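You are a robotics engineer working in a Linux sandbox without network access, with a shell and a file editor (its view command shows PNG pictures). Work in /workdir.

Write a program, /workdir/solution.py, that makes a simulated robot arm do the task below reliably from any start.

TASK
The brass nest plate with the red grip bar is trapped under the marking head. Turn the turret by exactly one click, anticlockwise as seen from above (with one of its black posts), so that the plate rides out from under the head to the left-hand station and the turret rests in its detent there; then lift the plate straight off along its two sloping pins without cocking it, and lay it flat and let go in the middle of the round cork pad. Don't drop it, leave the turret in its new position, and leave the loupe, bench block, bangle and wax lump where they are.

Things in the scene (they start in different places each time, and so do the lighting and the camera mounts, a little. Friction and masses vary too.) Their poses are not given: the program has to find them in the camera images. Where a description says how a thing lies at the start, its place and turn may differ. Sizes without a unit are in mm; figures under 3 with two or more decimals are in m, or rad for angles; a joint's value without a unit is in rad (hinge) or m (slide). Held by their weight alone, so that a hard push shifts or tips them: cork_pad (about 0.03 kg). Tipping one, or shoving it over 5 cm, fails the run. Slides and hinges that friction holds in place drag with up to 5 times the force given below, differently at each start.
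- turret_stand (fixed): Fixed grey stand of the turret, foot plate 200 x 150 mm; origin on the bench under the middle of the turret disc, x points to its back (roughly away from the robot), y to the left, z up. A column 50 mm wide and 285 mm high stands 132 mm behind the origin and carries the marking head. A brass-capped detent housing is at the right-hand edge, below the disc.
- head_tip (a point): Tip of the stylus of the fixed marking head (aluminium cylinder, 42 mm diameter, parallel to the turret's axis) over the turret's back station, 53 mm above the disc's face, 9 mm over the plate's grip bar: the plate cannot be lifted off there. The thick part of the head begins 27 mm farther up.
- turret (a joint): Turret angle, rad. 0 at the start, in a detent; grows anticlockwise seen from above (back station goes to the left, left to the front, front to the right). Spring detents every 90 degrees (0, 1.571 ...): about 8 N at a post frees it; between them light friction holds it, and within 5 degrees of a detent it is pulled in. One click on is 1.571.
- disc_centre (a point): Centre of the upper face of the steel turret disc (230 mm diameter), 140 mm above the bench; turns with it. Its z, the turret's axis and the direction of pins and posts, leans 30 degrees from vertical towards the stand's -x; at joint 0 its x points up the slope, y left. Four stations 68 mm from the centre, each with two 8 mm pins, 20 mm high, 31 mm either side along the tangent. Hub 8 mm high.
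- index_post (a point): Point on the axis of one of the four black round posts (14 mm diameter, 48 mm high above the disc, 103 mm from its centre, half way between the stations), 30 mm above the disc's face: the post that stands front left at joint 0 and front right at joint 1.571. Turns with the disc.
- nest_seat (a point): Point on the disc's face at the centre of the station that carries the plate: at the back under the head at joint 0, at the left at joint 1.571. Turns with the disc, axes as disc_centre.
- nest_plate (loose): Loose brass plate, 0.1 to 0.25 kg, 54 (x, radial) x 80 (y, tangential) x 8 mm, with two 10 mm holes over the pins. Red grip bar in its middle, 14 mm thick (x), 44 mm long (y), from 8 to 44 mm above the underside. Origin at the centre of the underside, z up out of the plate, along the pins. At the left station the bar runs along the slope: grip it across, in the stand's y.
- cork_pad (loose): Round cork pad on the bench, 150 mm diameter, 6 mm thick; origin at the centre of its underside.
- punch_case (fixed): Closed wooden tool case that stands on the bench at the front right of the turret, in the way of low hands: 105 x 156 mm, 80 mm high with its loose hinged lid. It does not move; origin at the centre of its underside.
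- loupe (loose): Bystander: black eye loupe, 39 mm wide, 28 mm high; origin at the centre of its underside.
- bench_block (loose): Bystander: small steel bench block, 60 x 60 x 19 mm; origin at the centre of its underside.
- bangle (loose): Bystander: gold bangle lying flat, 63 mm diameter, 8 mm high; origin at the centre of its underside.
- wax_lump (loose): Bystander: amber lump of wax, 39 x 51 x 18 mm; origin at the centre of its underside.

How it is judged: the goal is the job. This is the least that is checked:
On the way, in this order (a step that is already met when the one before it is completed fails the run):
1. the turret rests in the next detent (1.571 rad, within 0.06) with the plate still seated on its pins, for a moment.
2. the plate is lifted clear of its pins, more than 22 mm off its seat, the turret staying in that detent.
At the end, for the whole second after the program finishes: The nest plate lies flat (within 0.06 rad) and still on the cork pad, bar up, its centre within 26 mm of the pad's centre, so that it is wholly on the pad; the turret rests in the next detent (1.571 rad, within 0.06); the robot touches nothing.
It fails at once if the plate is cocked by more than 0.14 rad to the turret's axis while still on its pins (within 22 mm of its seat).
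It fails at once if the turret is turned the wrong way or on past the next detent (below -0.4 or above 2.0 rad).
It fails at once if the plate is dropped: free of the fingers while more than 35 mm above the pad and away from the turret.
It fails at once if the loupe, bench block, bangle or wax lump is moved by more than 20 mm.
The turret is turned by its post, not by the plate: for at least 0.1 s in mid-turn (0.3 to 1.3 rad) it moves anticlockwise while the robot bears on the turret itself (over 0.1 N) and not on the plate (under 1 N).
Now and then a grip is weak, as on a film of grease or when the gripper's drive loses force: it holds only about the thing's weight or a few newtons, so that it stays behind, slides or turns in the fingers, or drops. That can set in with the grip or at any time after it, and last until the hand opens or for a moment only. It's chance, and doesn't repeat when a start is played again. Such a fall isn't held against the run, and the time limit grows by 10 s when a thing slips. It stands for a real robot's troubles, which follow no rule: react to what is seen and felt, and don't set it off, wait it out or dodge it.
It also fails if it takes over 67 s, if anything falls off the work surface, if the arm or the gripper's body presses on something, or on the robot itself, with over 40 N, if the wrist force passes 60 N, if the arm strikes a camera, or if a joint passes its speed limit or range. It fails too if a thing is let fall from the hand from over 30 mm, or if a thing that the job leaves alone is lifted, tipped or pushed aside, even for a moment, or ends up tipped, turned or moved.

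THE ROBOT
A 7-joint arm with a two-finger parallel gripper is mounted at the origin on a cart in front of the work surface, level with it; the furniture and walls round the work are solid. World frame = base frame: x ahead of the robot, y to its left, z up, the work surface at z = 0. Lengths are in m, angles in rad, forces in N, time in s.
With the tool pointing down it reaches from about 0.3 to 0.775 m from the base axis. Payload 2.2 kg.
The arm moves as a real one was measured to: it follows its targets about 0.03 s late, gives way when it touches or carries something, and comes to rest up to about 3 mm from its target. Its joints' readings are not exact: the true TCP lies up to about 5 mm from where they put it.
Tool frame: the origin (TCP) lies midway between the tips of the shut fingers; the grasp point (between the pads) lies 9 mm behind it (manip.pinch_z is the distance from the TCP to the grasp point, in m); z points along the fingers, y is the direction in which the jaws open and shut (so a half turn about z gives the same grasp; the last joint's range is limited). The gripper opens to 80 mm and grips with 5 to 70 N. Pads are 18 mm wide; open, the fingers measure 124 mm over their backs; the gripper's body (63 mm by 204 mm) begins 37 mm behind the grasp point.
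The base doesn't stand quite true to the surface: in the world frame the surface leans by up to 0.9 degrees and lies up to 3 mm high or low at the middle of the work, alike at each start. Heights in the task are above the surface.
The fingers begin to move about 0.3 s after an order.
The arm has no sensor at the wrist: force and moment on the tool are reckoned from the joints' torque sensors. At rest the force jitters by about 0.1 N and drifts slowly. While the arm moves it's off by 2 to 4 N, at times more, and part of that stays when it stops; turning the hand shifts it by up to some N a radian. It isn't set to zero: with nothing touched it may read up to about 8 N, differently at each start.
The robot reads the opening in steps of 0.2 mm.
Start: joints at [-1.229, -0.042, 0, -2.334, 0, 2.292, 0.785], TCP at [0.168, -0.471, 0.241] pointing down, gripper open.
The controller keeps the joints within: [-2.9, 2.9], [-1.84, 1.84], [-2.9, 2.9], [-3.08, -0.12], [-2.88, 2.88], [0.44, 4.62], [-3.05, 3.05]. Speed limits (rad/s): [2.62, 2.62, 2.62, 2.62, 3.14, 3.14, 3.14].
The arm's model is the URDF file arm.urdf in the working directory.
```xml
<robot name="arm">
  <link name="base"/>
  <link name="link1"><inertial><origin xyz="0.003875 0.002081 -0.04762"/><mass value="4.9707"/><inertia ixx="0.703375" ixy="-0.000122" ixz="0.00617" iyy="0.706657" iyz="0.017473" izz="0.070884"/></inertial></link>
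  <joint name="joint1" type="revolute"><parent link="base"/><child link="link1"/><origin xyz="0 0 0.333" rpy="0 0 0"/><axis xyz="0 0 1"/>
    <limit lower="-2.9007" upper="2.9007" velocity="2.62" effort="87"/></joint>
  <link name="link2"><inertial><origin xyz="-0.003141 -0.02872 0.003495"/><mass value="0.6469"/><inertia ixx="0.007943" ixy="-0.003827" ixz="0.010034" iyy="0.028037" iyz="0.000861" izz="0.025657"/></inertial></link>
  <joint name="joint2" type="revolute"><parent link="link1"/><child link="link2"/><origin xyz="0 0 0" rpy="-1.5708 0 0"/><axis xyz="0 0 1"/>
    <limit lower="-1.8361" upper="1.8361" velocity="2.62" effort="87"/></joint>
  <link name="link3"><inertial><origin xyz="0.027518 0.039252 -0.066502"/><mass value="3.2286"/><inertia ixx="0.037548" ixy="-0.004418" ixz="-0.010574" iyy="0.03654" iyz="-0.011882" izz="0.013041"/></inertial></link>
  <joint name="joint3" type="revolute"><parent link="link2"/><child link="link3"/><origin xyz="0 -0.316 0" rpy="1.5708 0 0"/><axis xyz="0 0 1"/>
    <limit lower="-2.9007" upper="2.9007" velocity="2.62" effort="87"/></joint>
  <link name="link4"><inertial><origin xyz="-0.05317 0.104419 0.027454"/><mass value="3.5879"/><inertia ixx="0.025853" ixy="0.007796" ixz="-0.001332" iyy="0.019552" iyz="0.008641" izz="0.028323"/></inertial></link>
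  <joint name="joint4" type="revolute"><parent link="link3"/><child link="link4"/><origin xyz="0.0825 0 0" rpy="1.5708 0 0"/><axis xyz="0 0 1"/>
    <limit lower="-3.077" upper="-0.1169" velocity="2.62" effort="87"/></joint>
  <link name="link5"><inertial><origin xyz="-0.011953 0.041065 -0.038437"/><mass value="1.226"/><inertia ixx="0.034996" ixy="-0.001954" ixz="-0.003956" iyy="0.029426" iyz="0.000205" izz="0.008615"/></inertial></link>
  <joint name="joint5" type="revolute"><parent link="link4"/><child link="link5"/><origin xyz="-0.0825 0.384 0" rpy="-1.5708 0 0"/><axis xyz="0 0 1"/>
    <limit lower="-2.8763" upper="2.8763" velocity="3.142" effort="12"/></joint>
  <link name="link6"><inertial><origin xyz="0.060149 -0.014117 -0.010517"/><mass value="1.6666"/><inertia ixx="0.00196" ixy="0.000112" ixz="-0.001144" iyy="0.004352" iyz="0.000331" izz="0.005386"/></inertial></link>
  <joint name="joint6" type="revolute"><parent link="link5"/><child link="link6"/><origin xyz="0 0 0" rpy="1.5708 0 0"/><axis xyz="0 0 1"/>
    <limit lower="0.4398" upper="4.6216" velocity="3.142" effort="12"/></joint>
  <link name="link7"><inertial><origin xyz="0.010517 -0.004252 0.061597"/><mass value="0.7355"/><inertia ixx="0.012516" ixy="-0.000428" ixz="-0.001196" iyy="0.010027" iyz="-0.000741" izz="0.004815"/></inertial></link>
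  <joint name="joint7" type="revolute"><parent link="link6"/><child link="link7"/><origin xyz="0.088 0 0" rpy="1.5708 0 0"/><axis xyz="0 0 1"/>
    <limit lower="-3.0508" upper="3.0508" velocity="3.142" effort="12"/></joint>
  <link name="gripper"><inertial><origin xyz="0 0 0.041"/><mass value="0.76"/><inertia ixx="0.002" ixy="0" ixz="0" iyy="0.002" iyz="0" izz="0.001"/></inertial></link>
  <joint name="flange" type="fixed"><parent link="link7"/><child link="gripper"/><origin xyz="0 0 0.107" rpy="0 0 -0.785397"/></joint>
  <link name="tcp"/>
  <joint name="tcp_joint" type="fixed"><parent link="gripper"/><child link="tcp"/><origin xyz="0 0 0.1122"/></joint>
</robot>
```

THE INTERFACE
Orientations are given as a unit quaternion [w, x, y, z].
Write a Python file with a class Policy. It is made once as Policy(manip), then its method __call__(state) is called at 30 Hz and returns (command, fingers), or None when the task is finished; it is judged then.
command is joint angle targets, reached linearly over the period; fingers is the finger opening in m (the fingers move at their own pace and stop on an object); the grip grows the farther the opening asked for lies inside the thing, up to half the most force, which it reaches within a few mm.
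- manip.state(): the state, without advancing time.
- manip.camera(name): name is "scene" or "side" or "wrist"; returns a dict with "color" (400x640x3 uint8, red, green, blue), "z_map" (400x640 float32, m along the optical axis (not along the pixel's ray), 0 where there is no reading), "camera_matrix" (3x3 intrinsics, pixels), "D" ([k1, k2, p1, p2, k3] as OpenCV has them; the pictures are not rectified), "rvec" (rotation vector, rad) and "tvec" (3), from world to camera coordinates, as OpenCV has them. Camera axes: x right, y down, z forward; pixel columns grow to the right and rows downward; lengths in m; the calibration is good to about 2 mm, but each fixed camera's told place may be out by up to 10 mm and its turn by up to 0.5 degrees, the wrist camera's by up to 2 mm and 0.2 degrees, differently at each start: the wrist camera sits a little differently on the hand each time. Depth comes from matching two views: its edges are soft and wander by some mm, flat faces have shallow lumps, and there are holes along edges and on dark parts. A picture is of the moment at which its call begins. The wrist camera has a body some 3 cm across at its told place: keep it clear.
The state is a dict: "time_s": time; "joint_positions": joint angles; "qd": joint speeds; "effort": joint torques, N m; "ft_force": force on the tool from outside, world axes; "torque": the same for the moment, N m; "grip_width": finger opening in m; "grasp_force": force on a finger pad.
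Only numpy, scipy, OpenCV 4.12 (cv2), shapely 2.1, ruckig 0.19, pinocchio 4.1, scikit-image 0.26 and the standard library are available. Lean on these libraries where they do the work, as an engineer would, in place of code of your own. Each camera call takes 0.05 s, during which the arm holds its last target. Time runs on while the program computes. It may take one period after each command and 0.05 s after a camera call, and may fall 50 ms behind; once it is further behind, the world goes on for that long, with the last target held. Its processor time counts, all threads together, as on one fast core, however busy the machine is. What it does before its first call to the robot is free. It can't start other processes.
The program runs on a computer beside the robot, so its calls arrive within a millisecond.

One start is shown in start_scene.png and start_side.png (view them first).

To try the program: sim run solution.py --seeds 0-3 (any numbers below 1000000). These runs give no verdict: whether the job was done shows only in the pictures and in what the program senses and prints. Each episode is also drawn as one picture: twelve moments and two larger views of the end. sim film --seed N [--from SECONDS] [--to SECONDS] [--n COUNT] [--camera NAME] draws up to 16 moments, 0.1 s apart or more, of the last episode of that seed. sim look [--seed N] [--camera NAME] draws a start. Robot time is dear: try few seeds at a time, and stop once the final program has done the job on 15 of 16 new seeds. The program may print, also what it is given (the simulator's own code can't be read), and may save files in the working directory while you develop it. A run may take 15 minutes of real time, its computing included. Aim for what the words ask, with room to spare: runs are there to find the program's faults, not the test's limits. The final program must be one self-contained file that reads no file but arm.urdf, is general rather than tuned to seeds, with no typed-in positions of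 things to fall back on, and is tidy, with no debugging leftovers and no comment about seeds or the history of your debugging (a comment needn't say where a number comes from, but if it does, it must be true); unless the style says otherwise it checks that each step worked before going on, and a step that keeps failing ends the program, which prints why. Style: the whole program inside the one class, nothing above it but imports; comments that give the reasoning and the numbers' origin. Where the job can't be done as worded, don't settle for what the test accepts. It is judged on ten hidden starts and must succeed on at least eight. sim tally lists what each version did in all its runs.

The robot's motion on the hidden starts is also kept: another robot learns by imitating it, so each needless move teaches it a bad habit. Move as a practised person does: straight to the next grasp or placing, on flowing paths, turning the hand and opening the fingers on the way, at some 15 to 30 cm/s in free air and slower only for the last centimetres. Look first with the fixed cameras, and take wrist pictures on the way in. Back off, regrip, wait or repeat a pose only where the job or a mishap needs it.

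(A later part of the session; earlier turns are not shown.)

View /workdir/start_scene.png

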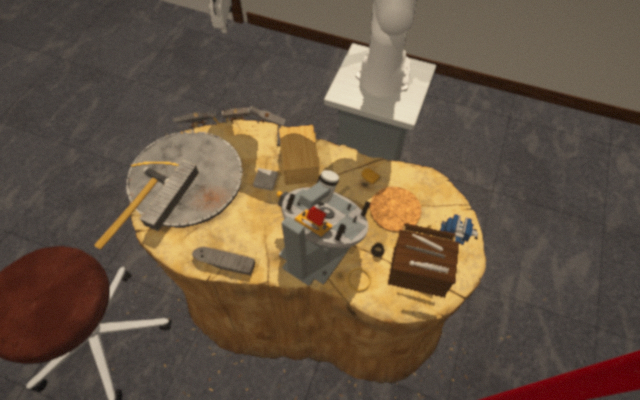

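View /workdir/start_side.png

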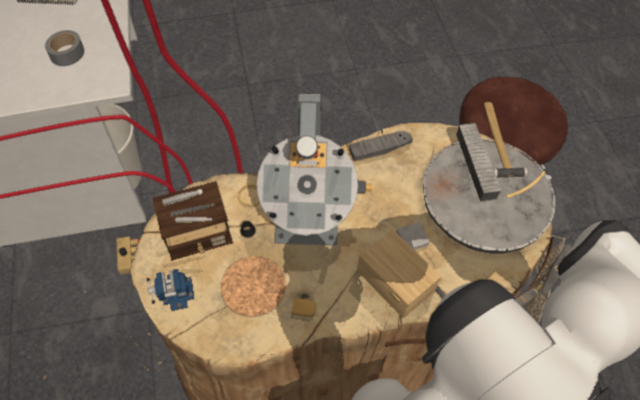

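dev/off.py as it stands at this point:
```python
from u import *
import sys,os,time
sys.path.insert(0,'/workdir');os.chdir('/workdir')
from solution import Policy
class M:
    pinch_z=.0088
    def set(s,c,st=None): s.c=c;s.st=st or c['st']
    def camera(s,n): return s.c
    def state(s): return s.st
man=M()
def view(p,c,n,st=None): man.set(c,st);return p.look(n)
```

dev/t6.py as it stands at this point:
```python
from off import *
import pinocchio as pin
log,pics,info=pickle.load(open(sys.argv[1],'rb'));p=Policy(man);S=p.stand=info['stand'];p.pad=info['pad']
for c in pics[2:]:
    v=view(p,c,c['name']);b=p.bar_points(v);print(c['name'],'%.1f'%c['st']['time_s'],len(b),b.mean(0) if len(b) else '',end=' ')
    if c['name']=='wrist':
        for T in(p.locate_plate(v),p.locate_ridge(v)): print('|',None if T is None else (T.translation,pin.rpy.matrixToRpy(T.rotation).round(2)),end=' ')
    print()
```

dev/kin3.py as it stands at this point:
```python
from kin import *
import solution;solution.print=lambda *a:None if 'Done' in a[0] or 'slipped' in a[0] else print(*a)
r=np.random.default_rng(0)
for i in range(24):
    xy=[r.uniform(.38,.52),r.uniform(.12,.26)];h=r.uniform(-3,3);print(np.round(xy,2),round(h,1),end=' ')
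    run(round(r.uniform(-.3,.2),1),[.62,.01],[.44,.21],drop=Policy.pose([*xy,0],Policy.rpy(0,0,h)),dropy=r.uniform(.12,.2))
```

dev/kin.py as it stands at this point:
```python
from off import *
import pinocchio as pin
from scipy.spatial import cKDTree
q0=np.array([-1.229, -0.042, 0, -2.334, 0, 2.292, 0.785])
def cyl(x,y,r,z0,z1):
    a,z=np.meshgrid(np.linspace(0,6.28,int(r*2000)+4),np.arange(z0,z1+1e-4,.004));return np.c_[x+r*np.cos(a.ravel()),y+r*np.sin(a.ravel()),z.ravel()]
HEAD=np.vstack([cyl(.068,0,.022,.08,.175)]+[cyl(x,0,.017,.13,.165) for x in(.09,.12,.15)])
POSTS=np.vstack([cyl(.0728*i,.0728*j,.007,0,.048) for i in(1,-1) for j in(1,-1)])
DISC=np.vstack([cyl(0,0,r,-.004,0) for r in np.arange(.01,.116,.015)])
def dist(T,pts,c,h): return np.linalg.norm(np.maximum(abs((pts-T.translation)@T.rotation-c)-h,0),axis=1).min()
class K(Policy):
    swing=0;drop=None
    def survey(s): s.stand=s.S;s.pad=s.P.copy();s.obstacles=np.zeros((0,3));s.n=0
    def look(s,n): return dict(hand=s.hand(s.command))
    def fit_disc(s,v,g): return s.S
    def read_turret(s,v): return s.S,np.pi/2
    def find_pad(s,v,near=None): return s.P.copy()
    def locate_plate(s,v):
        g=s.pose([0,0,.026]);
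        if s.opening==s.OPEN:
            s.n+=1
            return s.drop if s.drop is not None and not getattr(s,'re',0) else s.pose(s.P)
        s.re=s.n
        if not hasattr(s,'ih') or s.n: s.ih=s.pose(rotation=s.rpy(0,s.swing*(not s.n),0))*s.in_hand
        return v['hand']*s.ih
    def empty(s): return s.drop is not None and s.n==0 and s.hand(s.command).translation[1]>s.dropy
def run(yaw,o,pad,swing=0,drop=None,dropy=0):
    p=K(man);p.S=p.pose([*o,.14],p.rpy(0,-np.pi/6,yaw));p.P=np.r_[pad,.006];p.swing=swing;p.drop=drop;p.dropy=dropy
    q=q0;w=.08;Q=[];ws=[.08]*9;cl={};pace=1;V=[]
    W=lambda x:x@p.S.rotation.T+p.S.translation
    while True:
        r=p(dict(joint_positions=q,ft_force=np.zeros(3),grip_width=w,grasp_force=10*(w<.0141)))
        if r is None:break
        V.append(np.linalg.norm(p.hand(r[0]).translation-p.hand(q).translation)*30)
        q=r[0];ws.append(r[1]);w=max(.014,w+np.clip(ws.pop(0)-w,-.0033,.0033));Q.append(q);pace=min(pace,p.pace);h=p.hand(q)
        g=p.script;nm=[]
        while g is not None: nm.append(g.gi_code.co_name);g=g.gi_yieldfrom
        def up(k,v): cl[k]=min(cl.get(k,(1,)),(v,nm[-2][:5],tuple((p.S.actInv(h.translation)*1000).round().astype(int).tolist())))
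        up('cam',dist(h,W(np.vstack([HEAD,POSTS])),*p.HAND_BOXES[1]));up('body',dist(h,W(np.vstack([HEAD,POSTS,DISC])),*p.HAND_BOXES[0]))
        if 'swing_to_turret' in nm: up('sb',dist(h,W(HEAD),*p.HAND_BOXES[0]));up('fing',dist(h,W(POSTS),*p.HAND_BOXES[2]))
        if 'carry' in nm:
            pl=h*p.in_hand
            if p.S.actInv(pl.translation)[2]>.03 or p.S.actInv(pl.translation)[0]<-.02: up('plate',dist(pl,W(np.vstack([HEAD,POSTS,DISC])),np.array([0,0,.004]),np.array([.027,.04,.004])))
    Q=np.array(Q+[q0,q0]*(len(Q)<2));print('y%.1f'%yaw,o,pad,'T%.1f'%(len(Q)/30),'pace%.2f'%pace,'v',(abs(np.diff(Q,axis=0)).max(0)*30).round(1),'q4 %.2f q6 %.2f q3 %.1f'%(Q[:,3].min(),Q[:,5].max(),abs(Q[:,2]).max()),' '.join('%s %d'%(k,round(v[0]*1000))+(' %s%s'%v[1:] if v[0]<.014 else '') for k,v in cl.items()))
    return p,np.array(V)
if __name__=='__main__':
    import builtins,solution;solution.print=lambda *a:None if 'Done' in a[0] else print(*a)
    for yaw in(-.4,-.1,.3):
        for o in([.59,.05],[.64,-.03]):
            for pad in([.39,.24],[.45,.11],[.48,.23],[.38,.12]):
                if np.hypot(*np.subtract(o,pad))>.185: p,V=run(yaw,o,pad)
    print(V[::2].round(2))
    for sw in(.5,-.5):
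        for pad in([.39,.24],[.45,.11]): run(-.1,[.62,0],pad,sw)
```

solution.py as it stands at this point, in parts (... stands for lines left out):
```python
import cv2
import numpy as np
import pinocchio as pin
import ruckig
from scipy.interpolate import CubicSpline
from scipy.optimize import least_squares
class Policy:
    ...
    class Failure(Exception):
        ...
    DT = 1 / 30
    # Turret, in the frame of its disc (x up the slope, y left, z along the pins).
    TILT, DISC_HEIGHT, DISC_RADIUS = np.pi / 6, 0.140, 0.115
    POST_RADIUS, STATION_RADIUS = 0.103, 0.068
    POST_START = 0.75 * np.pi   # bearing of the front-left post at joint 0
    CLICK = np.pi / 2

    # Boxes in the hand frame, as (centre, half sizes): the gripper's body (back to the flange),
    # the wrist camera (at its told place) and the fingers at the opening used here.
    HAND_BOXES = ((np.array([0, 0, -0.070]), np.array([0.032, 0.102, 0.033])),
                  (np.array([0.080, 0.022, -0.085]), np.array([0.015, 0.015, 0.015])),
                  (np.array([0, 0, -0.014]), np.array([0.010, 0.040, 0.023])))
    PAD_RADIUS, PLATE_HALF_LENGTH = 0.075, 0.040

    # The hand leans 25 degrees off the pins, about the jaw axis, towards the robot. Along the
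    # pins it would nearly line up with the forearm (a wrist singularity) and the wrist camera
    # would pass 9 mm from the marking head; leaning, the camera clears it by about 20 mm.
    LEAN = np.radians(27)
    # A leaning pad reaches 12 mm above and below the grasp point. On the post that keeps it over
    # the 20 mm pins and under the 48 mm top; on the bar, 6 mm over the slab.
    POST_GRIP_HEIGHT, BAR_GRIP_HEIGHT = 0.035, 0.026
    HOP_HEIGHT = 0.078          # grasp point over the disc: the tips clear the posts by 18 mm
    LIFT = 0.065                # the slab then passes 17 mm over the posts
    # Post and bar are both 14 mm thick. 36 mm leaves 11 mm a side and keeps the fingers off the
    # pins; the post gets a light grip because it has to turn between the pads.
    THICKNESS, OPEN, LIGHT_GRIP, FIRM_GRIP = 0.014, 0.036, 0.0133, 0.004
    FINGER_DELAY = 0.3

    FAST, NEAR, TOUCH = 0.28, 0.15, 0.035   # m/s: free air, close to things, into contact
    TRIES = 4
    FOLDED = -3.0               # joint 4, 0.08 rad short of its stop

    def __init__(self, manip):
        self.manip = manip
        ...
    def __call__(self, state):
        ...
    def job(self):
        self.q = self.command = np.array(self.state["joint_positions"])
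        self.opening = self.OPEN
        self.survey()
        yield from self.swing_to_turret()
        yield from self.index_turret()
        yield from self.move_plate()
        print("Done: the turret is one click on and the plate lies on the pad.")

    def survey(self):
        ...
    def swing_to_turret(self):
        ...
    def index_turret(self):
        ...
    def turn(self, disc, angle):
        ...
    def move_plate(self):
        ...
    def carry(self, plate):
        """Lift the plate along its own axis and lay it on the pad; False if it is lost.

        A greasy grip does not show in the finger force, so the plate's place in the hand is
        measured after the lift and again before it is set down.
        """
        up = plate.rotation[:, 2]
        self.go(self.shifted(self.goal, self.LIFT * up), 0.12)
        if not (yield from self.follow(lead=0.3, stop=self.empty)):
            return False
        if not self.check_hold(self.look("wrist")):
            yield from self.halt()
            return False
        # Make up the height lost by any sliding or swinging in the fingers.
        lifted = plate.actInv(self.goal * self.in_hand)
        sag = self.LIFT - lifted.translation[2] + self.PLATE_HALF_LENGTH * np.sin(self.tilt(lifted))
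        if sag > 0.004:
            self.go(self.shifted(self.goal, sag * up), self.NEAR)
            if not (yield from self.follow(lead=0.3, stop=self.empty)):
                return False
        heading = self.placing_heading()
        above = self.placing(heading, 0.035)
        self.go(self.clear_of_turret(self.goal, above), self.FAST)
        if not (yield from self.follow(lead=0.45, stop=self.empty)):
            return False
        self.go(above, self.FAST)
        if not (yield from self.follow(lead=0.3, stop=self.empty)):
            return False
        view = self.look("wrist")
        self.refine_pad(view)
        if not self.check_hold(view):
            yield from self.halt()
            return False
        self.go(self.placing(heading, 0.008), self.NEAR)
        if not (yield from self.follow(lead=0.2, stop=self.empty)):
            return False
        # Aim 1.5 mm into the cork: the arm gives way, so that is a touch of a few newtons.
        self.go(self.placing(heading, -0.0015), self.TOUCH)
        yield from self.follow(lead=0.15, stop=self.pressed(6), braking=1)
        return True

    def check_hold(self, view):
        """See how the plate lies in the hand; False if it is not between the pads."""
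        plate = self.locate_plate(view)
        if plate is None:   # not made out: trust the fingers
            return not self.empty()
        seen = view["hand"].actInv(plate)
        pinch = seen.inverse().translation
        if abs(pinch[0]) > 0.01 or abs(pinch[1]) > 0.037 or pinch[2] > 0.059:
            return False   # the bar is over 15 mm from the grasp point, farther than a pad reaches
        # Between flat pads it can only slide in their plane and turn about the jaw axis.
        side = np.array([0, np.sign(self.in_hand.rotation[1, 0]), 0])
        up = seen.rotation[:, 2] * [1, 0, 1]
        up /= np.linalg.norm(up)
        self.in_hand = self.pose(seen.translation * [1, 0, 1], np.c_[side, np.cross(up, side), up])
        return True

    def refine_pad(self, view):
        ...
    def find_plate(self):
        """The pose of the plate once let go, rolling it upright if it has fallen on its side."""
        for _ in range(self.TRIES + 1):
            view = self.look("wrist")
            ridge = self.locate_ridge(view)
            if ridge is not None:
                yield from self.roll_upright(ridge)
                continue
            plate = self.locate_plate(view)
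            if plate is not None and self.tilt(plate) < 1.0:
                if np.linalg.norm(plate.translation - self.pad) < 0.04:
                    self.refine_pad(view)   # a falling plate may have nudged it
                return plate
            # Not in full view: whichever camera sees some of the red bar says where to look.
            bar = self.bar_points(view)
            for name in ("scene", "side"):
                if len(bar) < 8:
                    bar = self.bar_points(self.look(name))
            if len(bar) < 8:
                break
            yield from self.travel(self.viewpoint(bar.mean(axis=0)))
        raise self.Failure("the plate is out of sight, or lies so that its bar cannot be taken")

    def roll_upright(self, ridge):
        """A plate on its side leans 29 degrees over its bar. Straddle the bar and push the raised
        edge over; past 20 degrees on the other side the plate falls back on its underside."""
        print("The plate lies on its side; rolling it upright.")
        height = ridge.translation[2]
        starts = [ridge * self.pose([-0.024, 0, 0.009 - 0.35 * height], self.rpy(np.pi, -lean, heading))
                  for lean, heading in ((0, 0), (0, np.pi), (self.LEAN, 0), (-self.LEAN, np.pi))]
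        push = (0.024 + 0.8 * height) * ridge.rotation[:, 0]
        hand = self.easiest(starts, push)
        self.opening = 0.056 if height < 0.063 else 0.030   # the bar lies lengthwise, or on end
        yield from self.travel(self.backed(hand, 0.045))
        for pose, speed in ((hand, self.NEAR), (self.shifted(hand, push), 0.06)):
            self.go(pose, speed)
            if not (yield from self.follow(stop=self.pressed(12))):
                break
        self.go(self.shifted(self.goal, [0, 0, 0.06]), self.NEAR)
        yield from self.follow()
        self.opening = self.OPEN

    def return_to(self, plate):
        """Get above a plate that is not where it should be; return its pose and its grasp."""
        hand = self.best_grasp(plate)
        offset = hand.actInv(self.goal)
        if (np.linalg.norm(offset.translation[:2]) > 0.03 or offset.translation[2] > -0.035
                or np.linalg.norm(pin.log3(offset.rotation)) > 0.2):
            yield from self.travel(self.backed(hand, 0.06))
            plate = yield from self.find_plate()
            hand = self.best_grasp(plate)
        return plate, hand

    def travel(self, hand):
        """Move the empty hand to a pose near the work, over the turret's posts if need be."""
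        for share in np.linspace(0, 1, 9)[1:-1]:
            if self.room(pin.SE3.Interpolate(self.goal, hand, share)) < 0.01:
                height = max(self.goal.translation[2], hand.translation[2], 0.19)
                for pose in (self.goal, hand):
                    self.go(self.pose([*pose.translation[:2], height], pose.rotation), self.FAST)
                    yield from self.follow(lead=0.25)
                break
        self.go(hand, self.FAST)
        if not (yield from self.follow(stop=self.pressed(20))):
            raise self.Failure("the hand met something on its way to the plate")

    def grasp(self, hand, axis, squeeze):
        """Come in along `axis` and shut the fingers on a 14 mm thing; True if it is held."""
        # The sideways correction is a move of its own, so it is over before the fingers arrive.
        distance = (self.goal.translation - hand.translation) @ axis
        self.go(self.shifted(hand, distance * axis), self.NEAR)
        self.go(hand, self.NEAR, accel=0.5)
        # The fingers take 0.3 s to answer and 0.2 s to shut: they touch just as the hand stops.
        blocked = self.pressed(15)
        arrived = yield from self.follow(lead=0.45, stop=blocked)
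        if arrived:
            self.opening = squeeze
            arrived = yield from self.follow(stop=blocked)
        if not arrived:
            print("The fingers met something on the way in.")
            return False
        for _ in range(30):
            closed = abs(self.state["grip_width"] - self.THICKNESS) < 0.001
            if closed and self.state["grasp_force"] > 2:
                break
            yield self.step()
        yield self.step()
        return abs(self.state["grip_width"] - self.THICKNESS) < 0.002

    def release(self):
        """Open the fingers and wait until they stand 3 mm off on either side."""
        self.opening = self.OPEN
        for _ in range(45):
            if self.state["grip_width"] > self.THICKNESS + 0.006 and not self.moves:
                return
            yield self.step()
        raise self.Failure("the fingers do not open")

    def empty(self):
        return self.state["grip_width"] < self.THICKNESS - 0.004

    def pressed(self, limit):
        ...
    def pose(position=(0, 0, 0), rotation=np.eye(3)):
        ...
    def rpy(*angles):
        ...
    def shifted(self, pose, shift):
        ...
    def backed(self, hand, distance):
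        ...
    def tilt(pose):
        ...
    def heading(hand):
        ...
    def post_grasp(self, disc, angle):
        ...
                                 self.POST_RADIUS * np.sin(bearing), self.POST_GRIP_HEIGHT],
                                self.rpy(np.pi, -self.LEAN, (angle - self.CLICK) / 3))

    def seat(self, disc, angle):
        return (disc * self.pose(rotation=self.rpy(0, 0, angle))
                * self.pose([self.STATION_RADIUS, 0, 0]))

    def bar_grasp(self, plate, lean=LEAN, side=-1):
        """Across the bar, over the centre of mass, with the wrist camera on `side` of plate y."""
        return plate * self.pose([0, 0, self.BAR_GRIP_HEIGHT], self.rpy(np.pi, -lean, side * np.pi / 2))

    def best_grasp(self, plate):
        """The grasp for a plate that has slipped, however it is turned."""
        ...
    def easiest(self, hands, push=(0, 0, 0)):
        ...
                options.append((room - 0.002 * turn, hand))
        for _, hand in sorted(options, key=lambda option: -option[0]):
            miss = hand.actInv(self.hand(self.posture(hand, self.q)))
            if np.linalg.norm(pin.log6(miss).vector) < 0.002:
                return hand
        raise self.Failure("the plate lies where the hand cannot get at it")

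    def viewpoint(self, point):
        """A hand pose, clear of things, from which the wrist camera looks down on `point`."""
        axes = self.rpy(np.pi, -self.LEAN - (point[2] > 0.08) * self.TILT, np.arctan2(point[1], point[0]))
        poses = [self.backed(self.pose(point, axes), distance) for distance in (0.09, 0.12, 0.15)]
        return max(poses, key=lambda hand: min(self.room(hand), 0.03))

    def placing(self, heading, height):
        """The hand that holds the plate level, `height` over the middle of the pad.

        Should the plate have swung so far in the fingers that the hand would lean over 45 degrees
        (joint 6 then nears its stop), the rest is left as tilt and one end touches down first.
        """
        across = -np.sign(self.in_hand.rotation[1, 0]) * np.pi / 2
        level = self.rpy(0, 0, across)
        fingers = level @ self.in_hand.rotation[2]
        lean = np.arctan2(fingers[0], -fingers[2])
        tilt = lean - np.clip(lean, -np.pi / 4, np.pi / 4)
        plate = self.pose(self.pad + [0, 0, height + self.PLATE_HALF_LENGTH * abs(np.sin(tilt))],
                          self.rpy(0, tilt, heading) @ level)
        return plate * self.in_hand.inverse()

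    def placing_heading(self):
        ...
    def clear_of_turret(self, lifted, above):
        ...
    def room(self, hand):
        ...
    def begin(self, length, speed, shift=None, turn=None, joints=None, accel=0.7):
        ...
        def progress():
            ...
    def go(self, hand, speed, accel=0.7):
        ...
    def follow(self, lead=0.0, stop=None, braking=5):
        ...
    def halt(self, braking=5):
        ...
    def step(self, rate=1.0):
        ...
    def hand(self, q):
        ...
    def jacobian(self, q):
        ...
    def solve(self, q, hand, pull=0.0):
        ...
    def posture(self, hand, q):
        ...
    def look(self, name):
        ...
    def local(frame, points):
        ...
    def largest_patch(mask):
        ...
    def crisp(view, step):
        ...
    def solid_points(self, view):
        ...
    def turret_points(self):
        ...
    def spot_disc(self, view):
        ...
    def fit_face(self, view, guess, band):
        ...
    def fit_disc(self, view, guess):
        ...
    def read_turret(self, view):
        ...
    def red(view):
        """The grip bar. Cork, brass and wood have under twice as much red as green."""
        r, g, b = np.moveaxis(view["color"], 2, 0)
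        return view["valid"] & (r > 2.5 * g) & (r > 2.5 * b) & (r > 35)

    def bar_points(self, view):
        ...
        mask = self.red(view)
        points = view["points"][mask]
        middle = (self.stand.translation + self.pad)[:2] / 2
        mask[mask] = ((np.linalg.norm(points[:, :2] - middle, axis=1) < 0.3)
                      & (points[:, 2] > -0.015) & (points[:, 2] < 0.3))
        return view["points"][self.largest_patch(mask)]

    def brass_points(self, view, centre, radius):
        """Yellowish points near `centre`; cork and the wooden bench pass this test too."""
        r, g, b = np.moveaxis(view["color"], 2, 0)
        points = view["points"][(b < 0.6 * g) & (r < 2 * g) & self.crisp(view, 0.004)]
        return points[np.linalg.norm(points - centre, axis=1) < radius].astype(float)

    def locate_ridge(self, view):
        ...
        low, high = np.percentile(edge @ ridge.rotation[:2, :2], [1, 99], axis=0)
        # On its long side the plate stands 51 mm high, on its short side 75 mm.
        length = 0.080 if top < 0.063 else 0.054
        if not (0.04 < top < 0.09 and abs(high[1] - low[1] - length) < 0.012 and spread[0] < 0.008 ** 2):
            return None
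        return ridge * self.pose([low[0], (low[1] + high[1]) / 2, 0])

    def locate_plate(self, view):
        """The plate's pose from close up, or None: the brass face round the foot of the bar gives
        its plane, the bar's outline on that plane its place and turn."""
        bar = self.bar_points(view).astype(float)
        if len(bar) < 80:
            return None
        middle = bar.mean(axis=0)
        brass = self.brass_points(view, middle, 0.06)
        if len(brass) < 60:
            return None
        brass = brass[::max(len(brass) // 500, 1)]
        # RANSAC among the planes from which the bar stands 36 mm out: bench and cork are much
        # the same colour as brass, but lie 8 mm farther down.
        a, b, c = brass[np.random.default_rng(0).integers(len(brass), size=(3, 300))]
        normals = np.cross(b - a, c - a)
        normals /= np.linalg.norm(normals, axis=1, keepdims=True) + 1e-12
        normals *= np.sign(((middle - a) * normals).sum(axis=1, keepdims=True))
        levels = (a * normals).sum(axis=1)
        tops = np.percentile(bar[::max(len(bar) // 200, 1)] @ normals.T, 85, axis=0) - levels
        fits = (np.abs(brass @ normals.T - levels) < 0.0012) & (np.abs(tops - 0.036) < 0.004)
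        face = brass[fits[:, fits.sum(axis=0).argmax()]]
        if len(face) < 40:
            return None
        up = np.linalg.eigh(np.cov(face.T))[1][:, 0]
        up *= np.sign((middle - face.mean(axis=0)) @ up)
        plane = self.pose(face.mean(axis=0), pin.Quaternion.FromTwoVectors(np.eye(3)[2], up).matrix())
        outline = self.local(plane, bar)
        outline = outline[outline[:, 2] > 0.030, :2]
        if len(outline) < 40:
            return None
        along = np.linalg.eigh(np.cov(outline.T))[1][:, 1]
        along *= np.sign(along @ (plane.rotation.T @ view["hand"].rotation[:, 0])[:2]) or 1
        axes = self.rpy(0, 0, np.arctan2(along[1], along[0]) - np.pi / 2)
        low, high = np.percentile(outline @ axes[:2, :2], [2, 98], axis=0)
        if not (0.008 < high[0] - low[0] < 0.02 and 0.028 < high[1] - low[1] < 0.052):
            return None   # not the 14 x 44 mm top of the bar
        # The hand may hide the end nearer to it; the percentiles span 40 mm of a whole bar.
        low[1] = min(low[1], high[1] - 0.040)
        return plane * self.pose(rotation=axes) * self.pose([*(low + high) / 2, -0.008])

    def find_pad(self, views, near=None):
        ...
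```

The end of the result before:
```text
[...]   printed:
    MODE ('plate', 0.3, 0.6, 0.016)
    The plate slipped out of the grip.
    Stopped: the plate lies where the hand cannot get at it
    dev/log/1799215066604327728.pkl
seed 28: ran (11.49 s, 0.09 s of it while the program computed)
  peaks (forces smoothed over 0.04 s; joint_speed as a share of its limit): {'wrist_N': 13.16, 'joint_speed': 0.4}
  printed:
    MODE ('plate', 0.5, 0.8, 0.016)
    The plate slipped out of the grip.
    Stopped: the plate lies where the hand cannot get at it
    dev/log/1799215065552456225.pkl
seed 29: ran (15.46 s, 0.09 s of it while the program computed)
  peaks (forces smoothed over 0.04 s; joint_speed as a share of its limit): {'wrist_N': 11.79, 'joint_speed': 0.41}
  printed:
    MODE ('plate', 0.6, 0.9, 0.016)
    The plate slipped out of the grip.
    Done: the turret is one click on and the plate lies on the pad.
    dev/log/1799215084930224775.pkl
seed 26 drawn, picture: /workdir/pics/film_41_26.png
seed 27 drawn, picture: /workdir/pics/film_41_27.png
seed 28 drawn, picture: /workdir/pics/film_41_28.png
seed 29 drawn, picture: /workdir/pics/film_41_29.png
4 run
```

```bash
cd /workdir; cat > dev/last.py <<'E'
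from off import *
rows=[]
for fn in sys.argv[1:]:
    log,pics,info=pickle.load(open(fn,'rb'));w=[c['color'][...,::-1] for c in pics if c['name']=='wrist'][3:][-4:];w+=[w[0]*0]*(4-len(w))
    rows.append(np.hstack([cv2.resize(x,(480,300)) for x in w]))
cv2.imwrite('dev/a.png',np.vstack(rows))
E
L="dev/log/1799215031322560489.pkl dev/log/1799215040274072609.pkl dev/log/1799215066900595650.pkl dev/log/1799215066604327728.pkl dev/log/1799215065552456225.pkl"; python dev/last.py $L; for f in $L; do echo $f; python dev/t6.py $f | tail -n +4; done
```

View /workdir/dev/a.png

```text
dev/log/1799215031322560489.pkl
wrist 10.2 198 [0.4804 0.1441 0.0196] | None | None 
wrist 11.2 536 [0.4771 0.1511 0.0191] | None | (array([0.4673, 0.1445, 0.0519]), array([ 0.  ,  0.  , -2.53])) 
dev/log/1799215040274072609.pkl
wrist 10.3 1 [0.5803 0.3341 0.107 ] | None | None 
scene 10.3 61 [0.3808 0.2336 0.0445] 
wrist 11.5 372 [0.3805 0.2356 0.0504] | (array([0.3708, 0.2343, 0.0029]), array([-0.1 , -0.06, -1.63])) | (array([0.368 , 0.238 , 0.0791]), array([ 0.  , -0.  ,  3.03])) 
wrist 17.4 0  | None | None 
scene 17.4 0  
side 17.5 0  
dev/log/1799215066900595650.pkl
wrist 10.2 298 [0.5061 0.1746 0.0502] | (array([0.5066, 0.1748, 0.0064]), array([ 0.01, -0.  , -0.7 ])) | None 
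dev/log/1799215066604327728.pkl
wrist 9.8 1459 [0.5757 0.0315 0.1623] | (array([0.5955, 0.0416, 0.1389]), array([ 0.65,  0.66, -1.63])) | None 
dev/log/1799215065552456225.pkl
wrist 10.1 279 [0.5896 0.1838 0.0402] | (array([0.5933, 0.1844, 0.0015]), array([ 0.02, -0.05,  0.02])) | None
```

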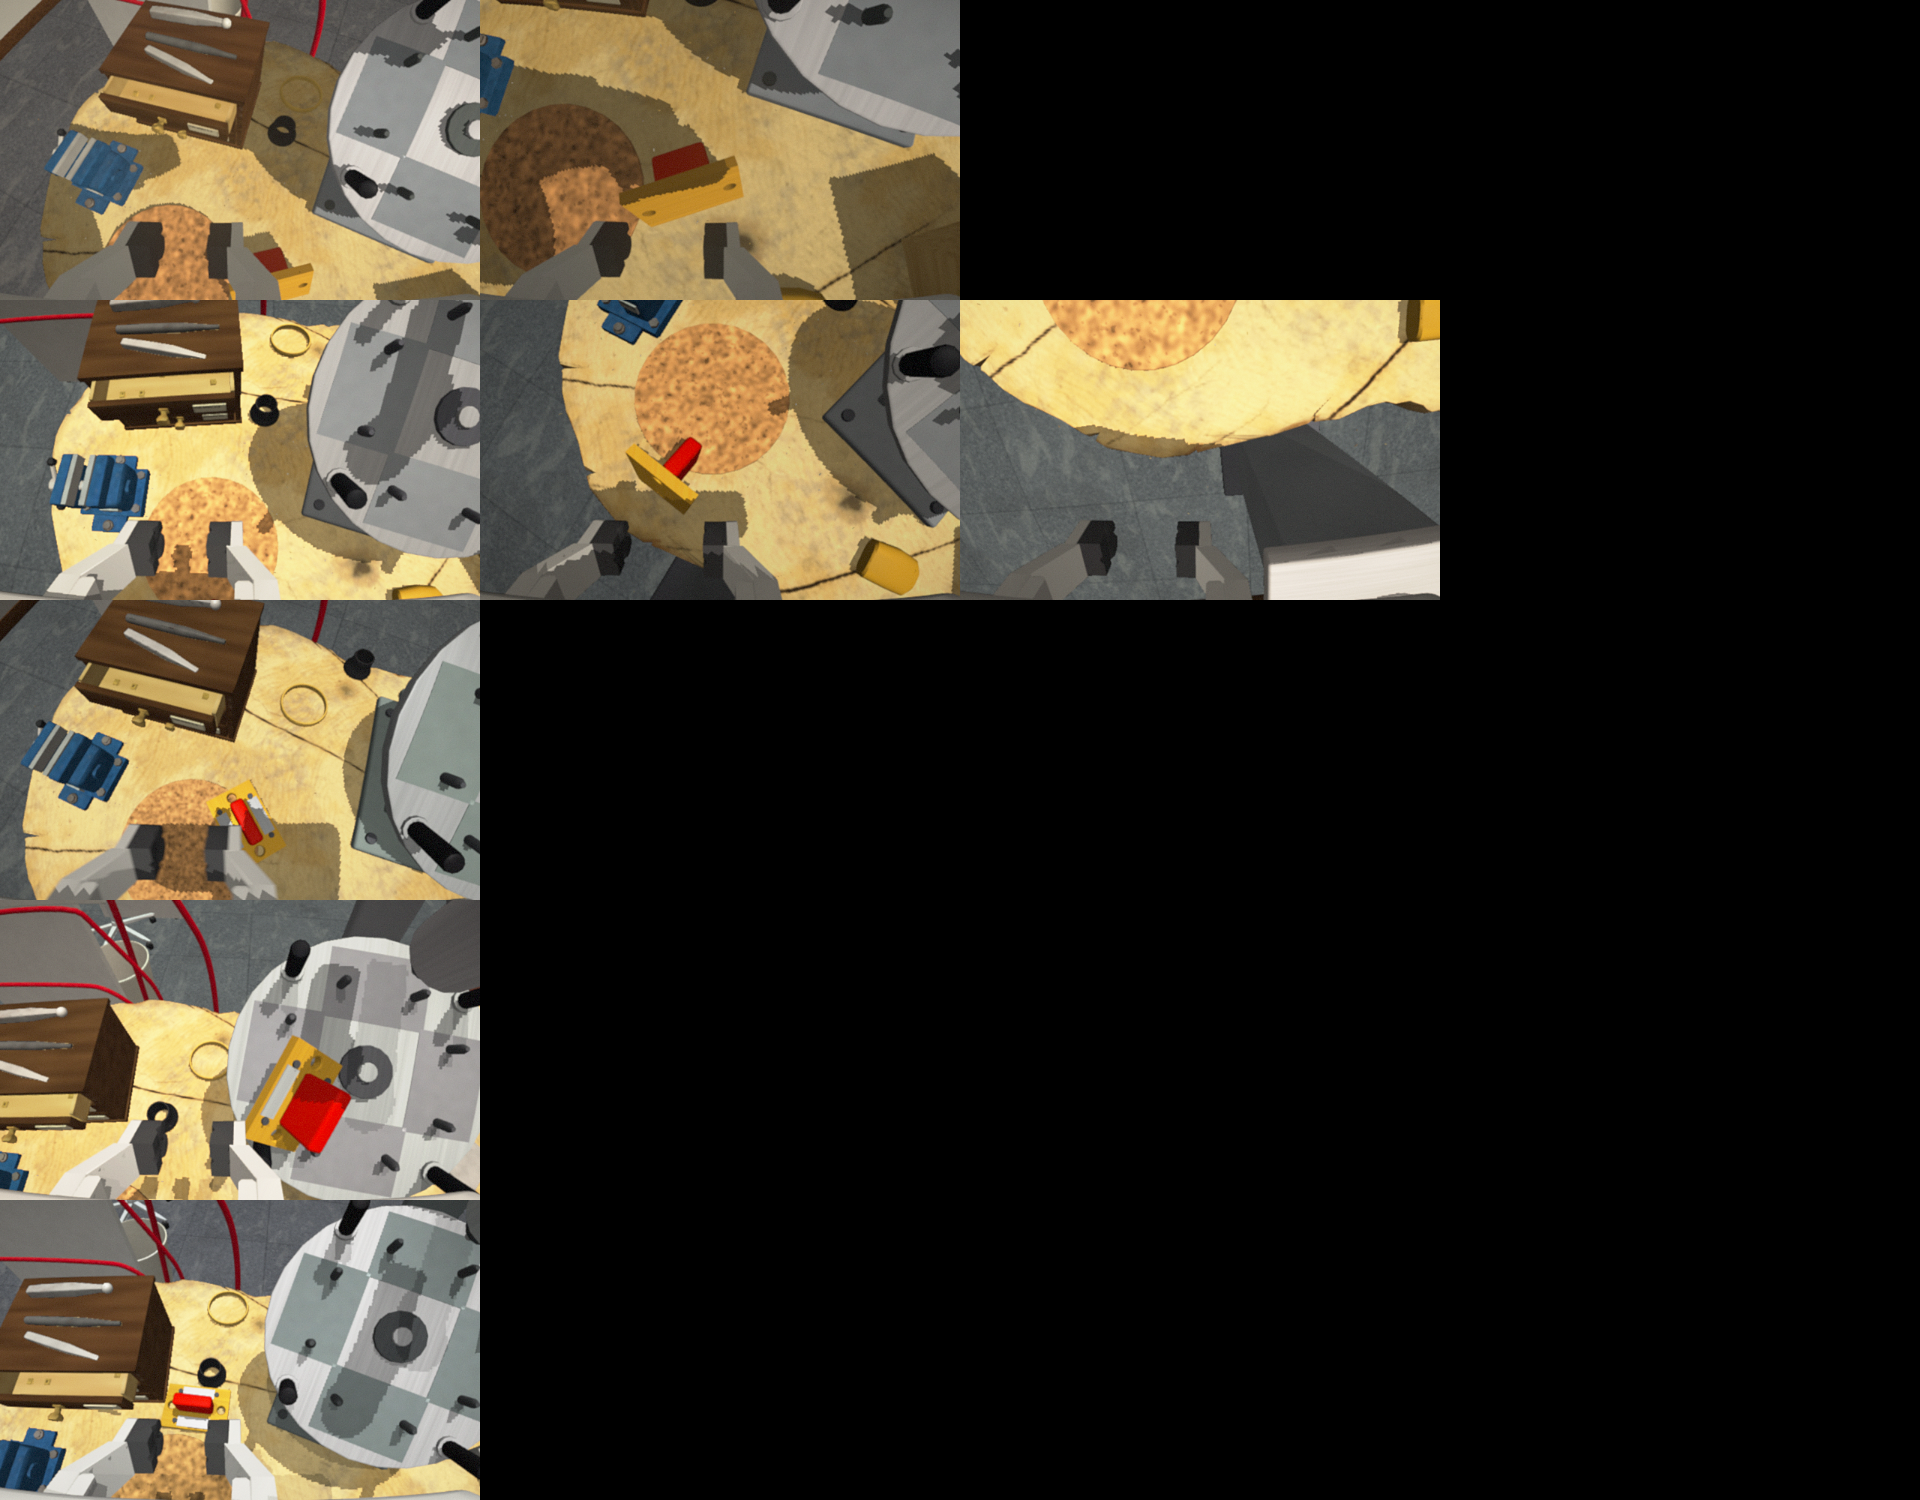

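```bash
cd /workdir; python - <<'E'
s=open('solution.py').read()
def one(a,b):
    global s
    assert s.count(a)==1,a
    s=s.replace(a,b)
def rep(a,b,new):
    global s
    i=s.index(a);j=s.index(b,i);s=s[:i]+new+s[j:]
rep('    def roll_upright','    def return_to','')
rep('            ridge = self.locate_ridge','            plate = self.locate_plate(view)\n            if plate is not None and','')
one('range(self.TRIES + 1)','range(3)')
one('"""The pose of the plate once let go, rolling it upright if it has fallen on its side."""','"""The pose of the plate once let go."""')
one('''            if len(bar) < 8:
                break
            yield from self.travel(self.viewpoint(bar.mean(axis=0)))
        raise self.Failure("the plate is out of sight, or lies so that its bar cannot be taken")''','''            if len(bar) < 8:
                raise self.Failure("the plate is out of sight")
            viewpoint = self.viewpoint(bar.mean(axis=0))
            if np.linalg.norm(viewpoint.translation - self.goal.translation) < 0.02:
                break
            yield from self.travel(viewpoint)
        raise self.Failure("the plate has tipped over, so that its bar cannot be taken")''')
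rep('    def brass_points','    def locate_plate','')
one('''        brass = self.brass_points(view, middle, 0.06)
''','''        r, g, b = np.moveaxis(view["color"], 2, 0)
        brass = view["points"][(b < 0.6 * g) & (r < 2 * g) & self.crisp(view, 0.004)]
        brass = brass[np.linalg.norm(brass - middle, axis=1) < 0.06].astype(float)
''')
rep('    def bar_grasp','    def viewpoint','''    def bar_grasp(self, plate, lean=LEAN):
        """Jaws along the plate's x, over its centre of mass, the wrist camera on its -y side."""
        return plate * self.pose([0, 0, self.BAR_GRIP_HEIGHT], self.rpy(np.pi, -lean, -np.pi / 2))

    def best_grasp(self, plate):
        """The grasp for a plate that has slipped: in reach, with 10 mm of room (or the most), and
        the least turn away. Beside the turret the wide hand may only fit with the bar taken
        end to end. Returns the plate's frame with x along the jaws, the hand and the width."""
        options = []
        for quarter in range(4):
            turned = plate * self.pose(rotation=self.rpy(0, 0, quarter * np.pi / 2))
            width = self.BAR_LENGTH if quarter % 2 else self.THICKNESS
            for lean in (self.LEAN, 0, np.pi / 4, -self.LEAN):
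                hand = self.bar_grasp(turned, lean)
                turn = np.linalg.norm(pin.log3(hand.actInv(self.goal).rotation))
                room = min(self.room(hand), self.room(self.backed(hand, 0.06)), 0.010)
                if room > 0.003 and turn < 2.5:
                    options.append((0.002 * turn - room, turned, hand, width))
        for _, turned, hand, width in sorted(options, key=lambda option: option[0]):
            miss = hand.actInv(self.hand(self.posture(hand, self.q)))
            if np.linalg.norm(pin.log6(miss).vector) < 0.002:
                return turned, hand, width
        raise self.Failure("the plate lies where the hand cannot get at it")

''')
rep('    def return_to','    def travel','''    def return_to(self, plate):
        """Get above a plate that is not where it should be; return its frame and its grasp."""
        turned, hand, self.width = self.best_grasp(plate)
        self.opening = self.width + self.SLACK
        offset = hand.actInv(self.goal)
        if (np.linalg.norm(offset.translation[:2]) > 0.03 or offset.translation[2] > -0.035
                or np.linalg.norm(pin.log3(offset.rotation)) > 0.2):
            yield from self.travel(self.backed(hand, 0.06))
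            turned, hand, self.width = self.best_grasp((yield from self.find_plate()))
        yield from self.release()
        return turned, hand

''')
rep('        if abs(pinch[0]) > 0.01','        return True\n\n    def refine','''        if np.linalg.norm(pinch - np.clip(pinch, *self.BAR_CORNERS)) > 0.015:
            return False   # farther from the bar than a pad reaches
        # Between flat pads it can only slide in their plane and turn about the jaw axis.
        side = np.array([0, -1, 0])
        up = seen.rotation[:, 2] * [1, 0, 1]
        up /= np.linalg.norm(up)
        self.in_hand = self.pose(seen.translation * [1, 0, 1], np.c_[side, np.cross(up, side), up])
''')
one('''        across = -np.sign(self.in_hand.rotation[1, 0]) * np.pi / 2
        level = self.rpy(0, 0, across)
''','''        level = self.rpy(0, 0, np.pi / 2)
''')
one("    PAD_RADIUS, PLATE_HALF_LENGTH = 0.075, 0.040\n","""    PAD_RADIUS, PLATE_HALF_LENGTH, BAR_LENGTH = 0.075, 0.040, 0.044
    BAR_CORNERS = ([-0.007, -0.022, 0.008], [0.007, 0.022, 0.044])   # in the plate's frame
""")
one("the fingers at the opening used here","the fingers at the widest opening used here")
one("np.array([0.010, 0.040, 0.023])","np.array([0.010, 0.055, 0.023])")
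rep("    # Post and bar are both","    FINGER_DELAY","""    # Post and bar are both 14 mm thick. Opening 22 mm wider keeps the fingers off the pins.
    THICKNESS, SLACK = 0.014, 0.022
    # How far inside a thing the fingers are ordered. The post has to turn between the pads and
    # gets about 15 N (measured); the bar gets the full 35 N.
    LIGHT_GRIP, FIRM_GRIP = 0.0007, 0.010
""")
one("    FINGER_DELAY = 0.3\n","")
one("""        self.opening = self.OPEN
        self.survey()""","""        self.width = self.THICKNESS   # of what the fingers hold, or will take next
        self.opening = self.width + self.SLACK
        self.survey()""")
one("on a 14 mm thing; True if it is held","; True if they hold something");s=s.replace("shut the fingers ;","shut the fingers;")
one("self.opening = squeeze","self.opening = self.width - squeeze")
s=s.replace('self.state["grip_width"] - self.THICKNESS','self.state["grip_width"] - self.width').replace('> self.THICKNESS + 0.006','> self.width + 0.006').replace('< self.THICKNESS - 0.004','< self.width - 0.004')
one("self.opening = self.OPEN","self.opening = self.width + self.SLACK")
open('solution.py','w').write(s)
s=open('dev/kin.py').read()
s=s.replace("s.opening==s.OPEN","s.opening>s.width").replace("w=max(.014,","w=max(p.width,").replace("(w<.0141)","(w<p.width+1e-4)")
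open('dev/kin.py','w').write(s)
E
python dev/kin3.py | sed 's/carry(0, 68, ..)//;s/\[0.62.*0.21\]//;s/sb.*plate/plate/'
cat > dev/t7.py <<'E'
from off import *
import pinocchio as pin
for fn in sys.argv[1:]:
    log,pics,info=pickle.load(open(fn,'rb'));p=Policy(man);p.look0=p.look
    vs=[view(p,c,c['name']) for c in pics[:2]];it=iter(vs);p.look=lambda n:next(it);p.survey();p.look=p.look0
    p.stand=info['stand'];p.obstacles=np.vstack([p.obstacles,p.turret_points()]);c=[c for c in pics if c['name']=='wrist'][-1]
    pl=p.locate_plate(view(p,c,'wrist'));p.q=log[-1][1][0];p.goal=p.hand(p.q)
    for k in range(4): print([round(1000*min(p.room(h),p.room(p.backed(h,.06)))) for h in [p.bar_grasp(pl*p.pose(rotation=p.rpy(0,0,k*np.pi/2)),l) for l in(p.LEAN,0,.785,-p.LEAN)]])
    t=time.process_time()
    try: print(p.best_grasp(pl)[2],time.process_time()-t)
    except Exception as e: print(e)
E
OMP_NUM_THREADS=1 python dev/t7.py dev/log/1799215066900595650.pkl dev/log/1799215066604327728.pkl dev/log/1799215065552456225.pkl
```

```text
[0.47 0.16] -2.8 [14, 0, 0, 0]
[0, 0, 0, 0]
[0, 0, 0, 0]
[0, 0, 0, 0]
the plate lies where the hand cannot get at it
[0, 0, 0, 0]
[0, 0, 0, 0]
[0, 0, 0, 0]
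[0, 0, 0, 0]
the plate lies where the hand cannot get at it
[0, 0, 0, 0]
[0, 0, 0, 0]
[0, 0, 0, 0]
[0, 0, 0, 0]
the plate lies where the hand cannot get at it
Traceback (most recent call last):
  File "/workdir/dev/kin3.py", line 6, in <module>
    run(round(r.uniform(-.3,.2),1),[.62,.01],[.44,.21],drop=Policy.pose([*xy,0],Policy.rpy(0,0,h)),dropy=r.uniform(.12,.2))
    ~~~^^^^^^^^^^^^^^^^^^^^^^^^^^^^^^^^^^^^^^^^^^^^^^^^^^^^^^^^^^^^^^^^^^^^^^^^^^^^^^^^^^^^^^^^^^^^^^^^^^^^^^^^^^^^^^^^^^^^
  File "/workdir/dev/kin.py", line 32, in run
    r=p(dict(joint_positions=q,ft_force=np.zeros(3),grip_width=w,grasp_force=10*(w<p.width+1e-4)))
                                                                                   ^^^^^^^
AttributeError: 'K' object has no attribute 'width'
```

```bash
cd /workdir; sed -i 's/    swing=0;drop=None/    swing=0;drop=None;width=.014/' dev/kin.py; cat >> dev/t7.py <<'E'
    im=np.zeros((600,600,3),'u1');px=lambda q:(int(400-q[1]*1000),int(600-(q[0]-.25)*1000))
    for q in p.obstacles[np.argsort(p.obstacles[:,2])]: cv2.circle(im,px(q),1,cv2.applyColorMap(np.uint8([[min(255,q[2]*1000)]]),cv2.COLORMAP_TURBO)[0,0].tolist(),-1)
    for k,col in((0,(255,255,255)),(1,(0,255,255))):
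        h=p.bar_grasp(pl*p.pose(rotation=p.rpy(0,0,k*np.pi/2)),0)
        cv2.polylines(im,[np.array([px(h.act(np.array([a*.032,b*.102,-.04]))) for a,b in((1,1),(1,-1),(-1,-1),(-1,1))])],True,col)
    ims=globals().get('ims',[])+[im];cv2.imwrite('dev/a.png',np.hstack(ims))
E
python dev/t7.py dev/log/1799215066900595650.pkl dev/log/1799215066604327728.pkl dev/log/1799215065552456225.pkl >/dev/null; python dev/kin3.py | sed 's/carry(0, 68, ..)//;s/\[0.62.*0.21\]//;s/sb.*plate/plate/'
```

View /workdir/dev/a.png

```text
[0.47 0.16] -2.8 y-0.3  T14.6 pace0.98 v [0.9 0.8 0.3 0.8 1.4 1.1 0.6] q4 -2.88 q6 4.17 q3 0.2 cam 13  body 17 plate 25
[0.51 0.2 ] 1.4 y-0.0  T15.1 pace0.79 v [0.9 0.7 0.4 0.6 1.5 1.  0.5] q4 -2.93 q6 4.21 q3 0.3 cam 13  body 17 plate 24
[0.49 0.12] 2.1 y-0.3  T16.6 pace0.74 v [0.9 0.7 0.3 1.  1.6 1.1 0.9] q4 -2.88 q6 4.17 q3 0.2 cam 13  body 17 plate 25
[0.4  0.24] 0.2 y-0.2  T14.4 pace1.00 v [0.9 0.7 0.3 0.7 1.4 1.  0.5] q4 -2.89 q6 4.18 q3 0.2 cam 13  body 17 plate 25
[0.38 0.14] 1.0 y0.0  T14.9 pace0.73 v [0.9 0.8 0.3 0.6 1.6 1.  0.5] q4 -2.93 q6 4.21 q3 0.3 cam 13  body 17 plate 24
[0.43 0.26] 2.9 y0.0  T15.3 pace0.58 v [0.9 0.7 0.3 0.7 1.6 1.  0.9] q4 -2.93 q6 4.21 q3 0.3 cam 13  body 17 plate 24
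[0.48 0.17] -2.2 y0.1  T15.9 pace0.60 v [0.9 0.6 0.3 0.9 1.7 1.  1.2] q4 -2.95 q6 4.22 q3 0.3 cam 13  body 17 plate 23
[0.42 0.19] 2.3 y0.2  T14.2 pace1.00 v [0.8 0.8 0.3 0.6 1.3 1.  0.4] q4 -2.98 q6 4.22 q3 0.3 cam 13  body 17 plate 22
[0.46 0.17] 0.6 y-0.1  T14.2 pace1.00 v [0.9 0.8 0.3 0.6 1.1 1.  0.3] q4 -2.90 q6 4.19 q3 0.2 cam 13  body 17 plate 25
[0.5  0.15] 0.7 y-0.3  T16.5 pace0.73 v [0.9 0.7 0.3 1.1 1.6 1.1 1. ] q4 -2.88 q6 4.17 q3 0.2 cam 13  body 17 plate 25
[0.49 0.15] 2.3 y-0.3  T16.1 pace0.75 v [0.9 0.7 0.3 1.  1.5 1.1 0.8] q4 -2.88 q6 4.17 q3 0.2 cam 13  body 17 plate 25
[0.4  0.18] 1.8 y-0.2  T14.4 pace1.00 v [0.9 0.7 0.3 0.7 1.1 1.  0.5] q4 -2.89 q6 4.27 q3 0.1 cam 13  body 17 plate 25
[0.44 0.15] -2.5 y-0.0  T14.3 pace0.95 v [0.9 0.8 0.3 0.6 1.5 1.  0.3] q4 -2.93 q6 4.21 q3 0.3 cam 13  body 17 plate 24
[0.47 0.15] 2.7 y-0.1  T15.1 pace0.74 v [0.9 0.7 0.3 0.6 1.6 1.  0.7] q4 -2.90 q6 4.19 q3 0.2 cam 13  body 17 plate 25
[0.47 0.25] -0.4 y0.2  T15.4 pace0.56 v [0.8 0.6 0.3 0.9 1.7 1.  1.1] q4 -2.98 q6 4.22 q3 0.3 cam 13  body 17 plate 22
[0.44 0.21] 3.0 y0.2  T9.9 pace1.00 v [0.8 0.6 0.3 0.6 1.  1.  0.2] q4 -2.98 q6 4.22 q3 0.3 cam 13  body 17 plate 22
[0.49 0.19] 0.2 y0.1  T14.2 pace1.00 v [0.9 0.9 0.3 0.6 1.  1.  0.2] q4 -2.95 q6 4.22 q3 0.3 cam 13  body 17 plate 23
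[0.48 0.22] 2.6 y-0.2  T15.0 pace0.73 v [0.9 0.7 0.3 0.7 1.5 1.  0.6] q4 -2.89 q6 4.18 q3 0.2 cam 13  body 12 carry(-189, 178, 25) plate 25
[0.51 0.26] -2.9 y0.1  T14.5 pace1.00 v [0.9 0.6 0.7 0.6 1.  1.  0.2] q4 -2.95 q6 4.22 q3 0.3 cam 13  body 17 plate 23
[0.51 0.14] 2.8 y0.1  T15.0 pace0.92 v [0.9 0.7 0.3 0.6 1.5 1.  0.4] q4 -2.95 q6 4.22 q3 0.3 cam 13  body 17 plate 23
[0.45 0.15] 1.8 y0.2  T14.1 pace1.00 v [0.8 0.8 0.3 0.6 1.  1.  0.2] q4 -2.98 q6 4.22 q3 0.3 cam 13  body 17 plate 22
[0.46 0.18] 2.6 y-0.3  T15.2 pace0.70 v [0.9 0.7 0.3 0.8 1.6 1.1 0.6] q4 -2.88 q6 4.17 q3 0.2 cam 13  body 17 plate 25
[0.47 0.12] 1.3 y-0.3  T15.1 pace0.98 v [0.9 0.8 0.3 0.8 1.4 1.1 0.6] q4 -2.88 q6 4.17 q3 0.2 cam 13  body 17 plate 25
[0.45 0.25] -2.6 y0.1  T14.1 pace1.00 v [0.9 0.6 0.3 0.6 1.  1.  0.2] q4 -2.95 q6 4.22 q3 0.3 cam 13  body 17 plate 23
```

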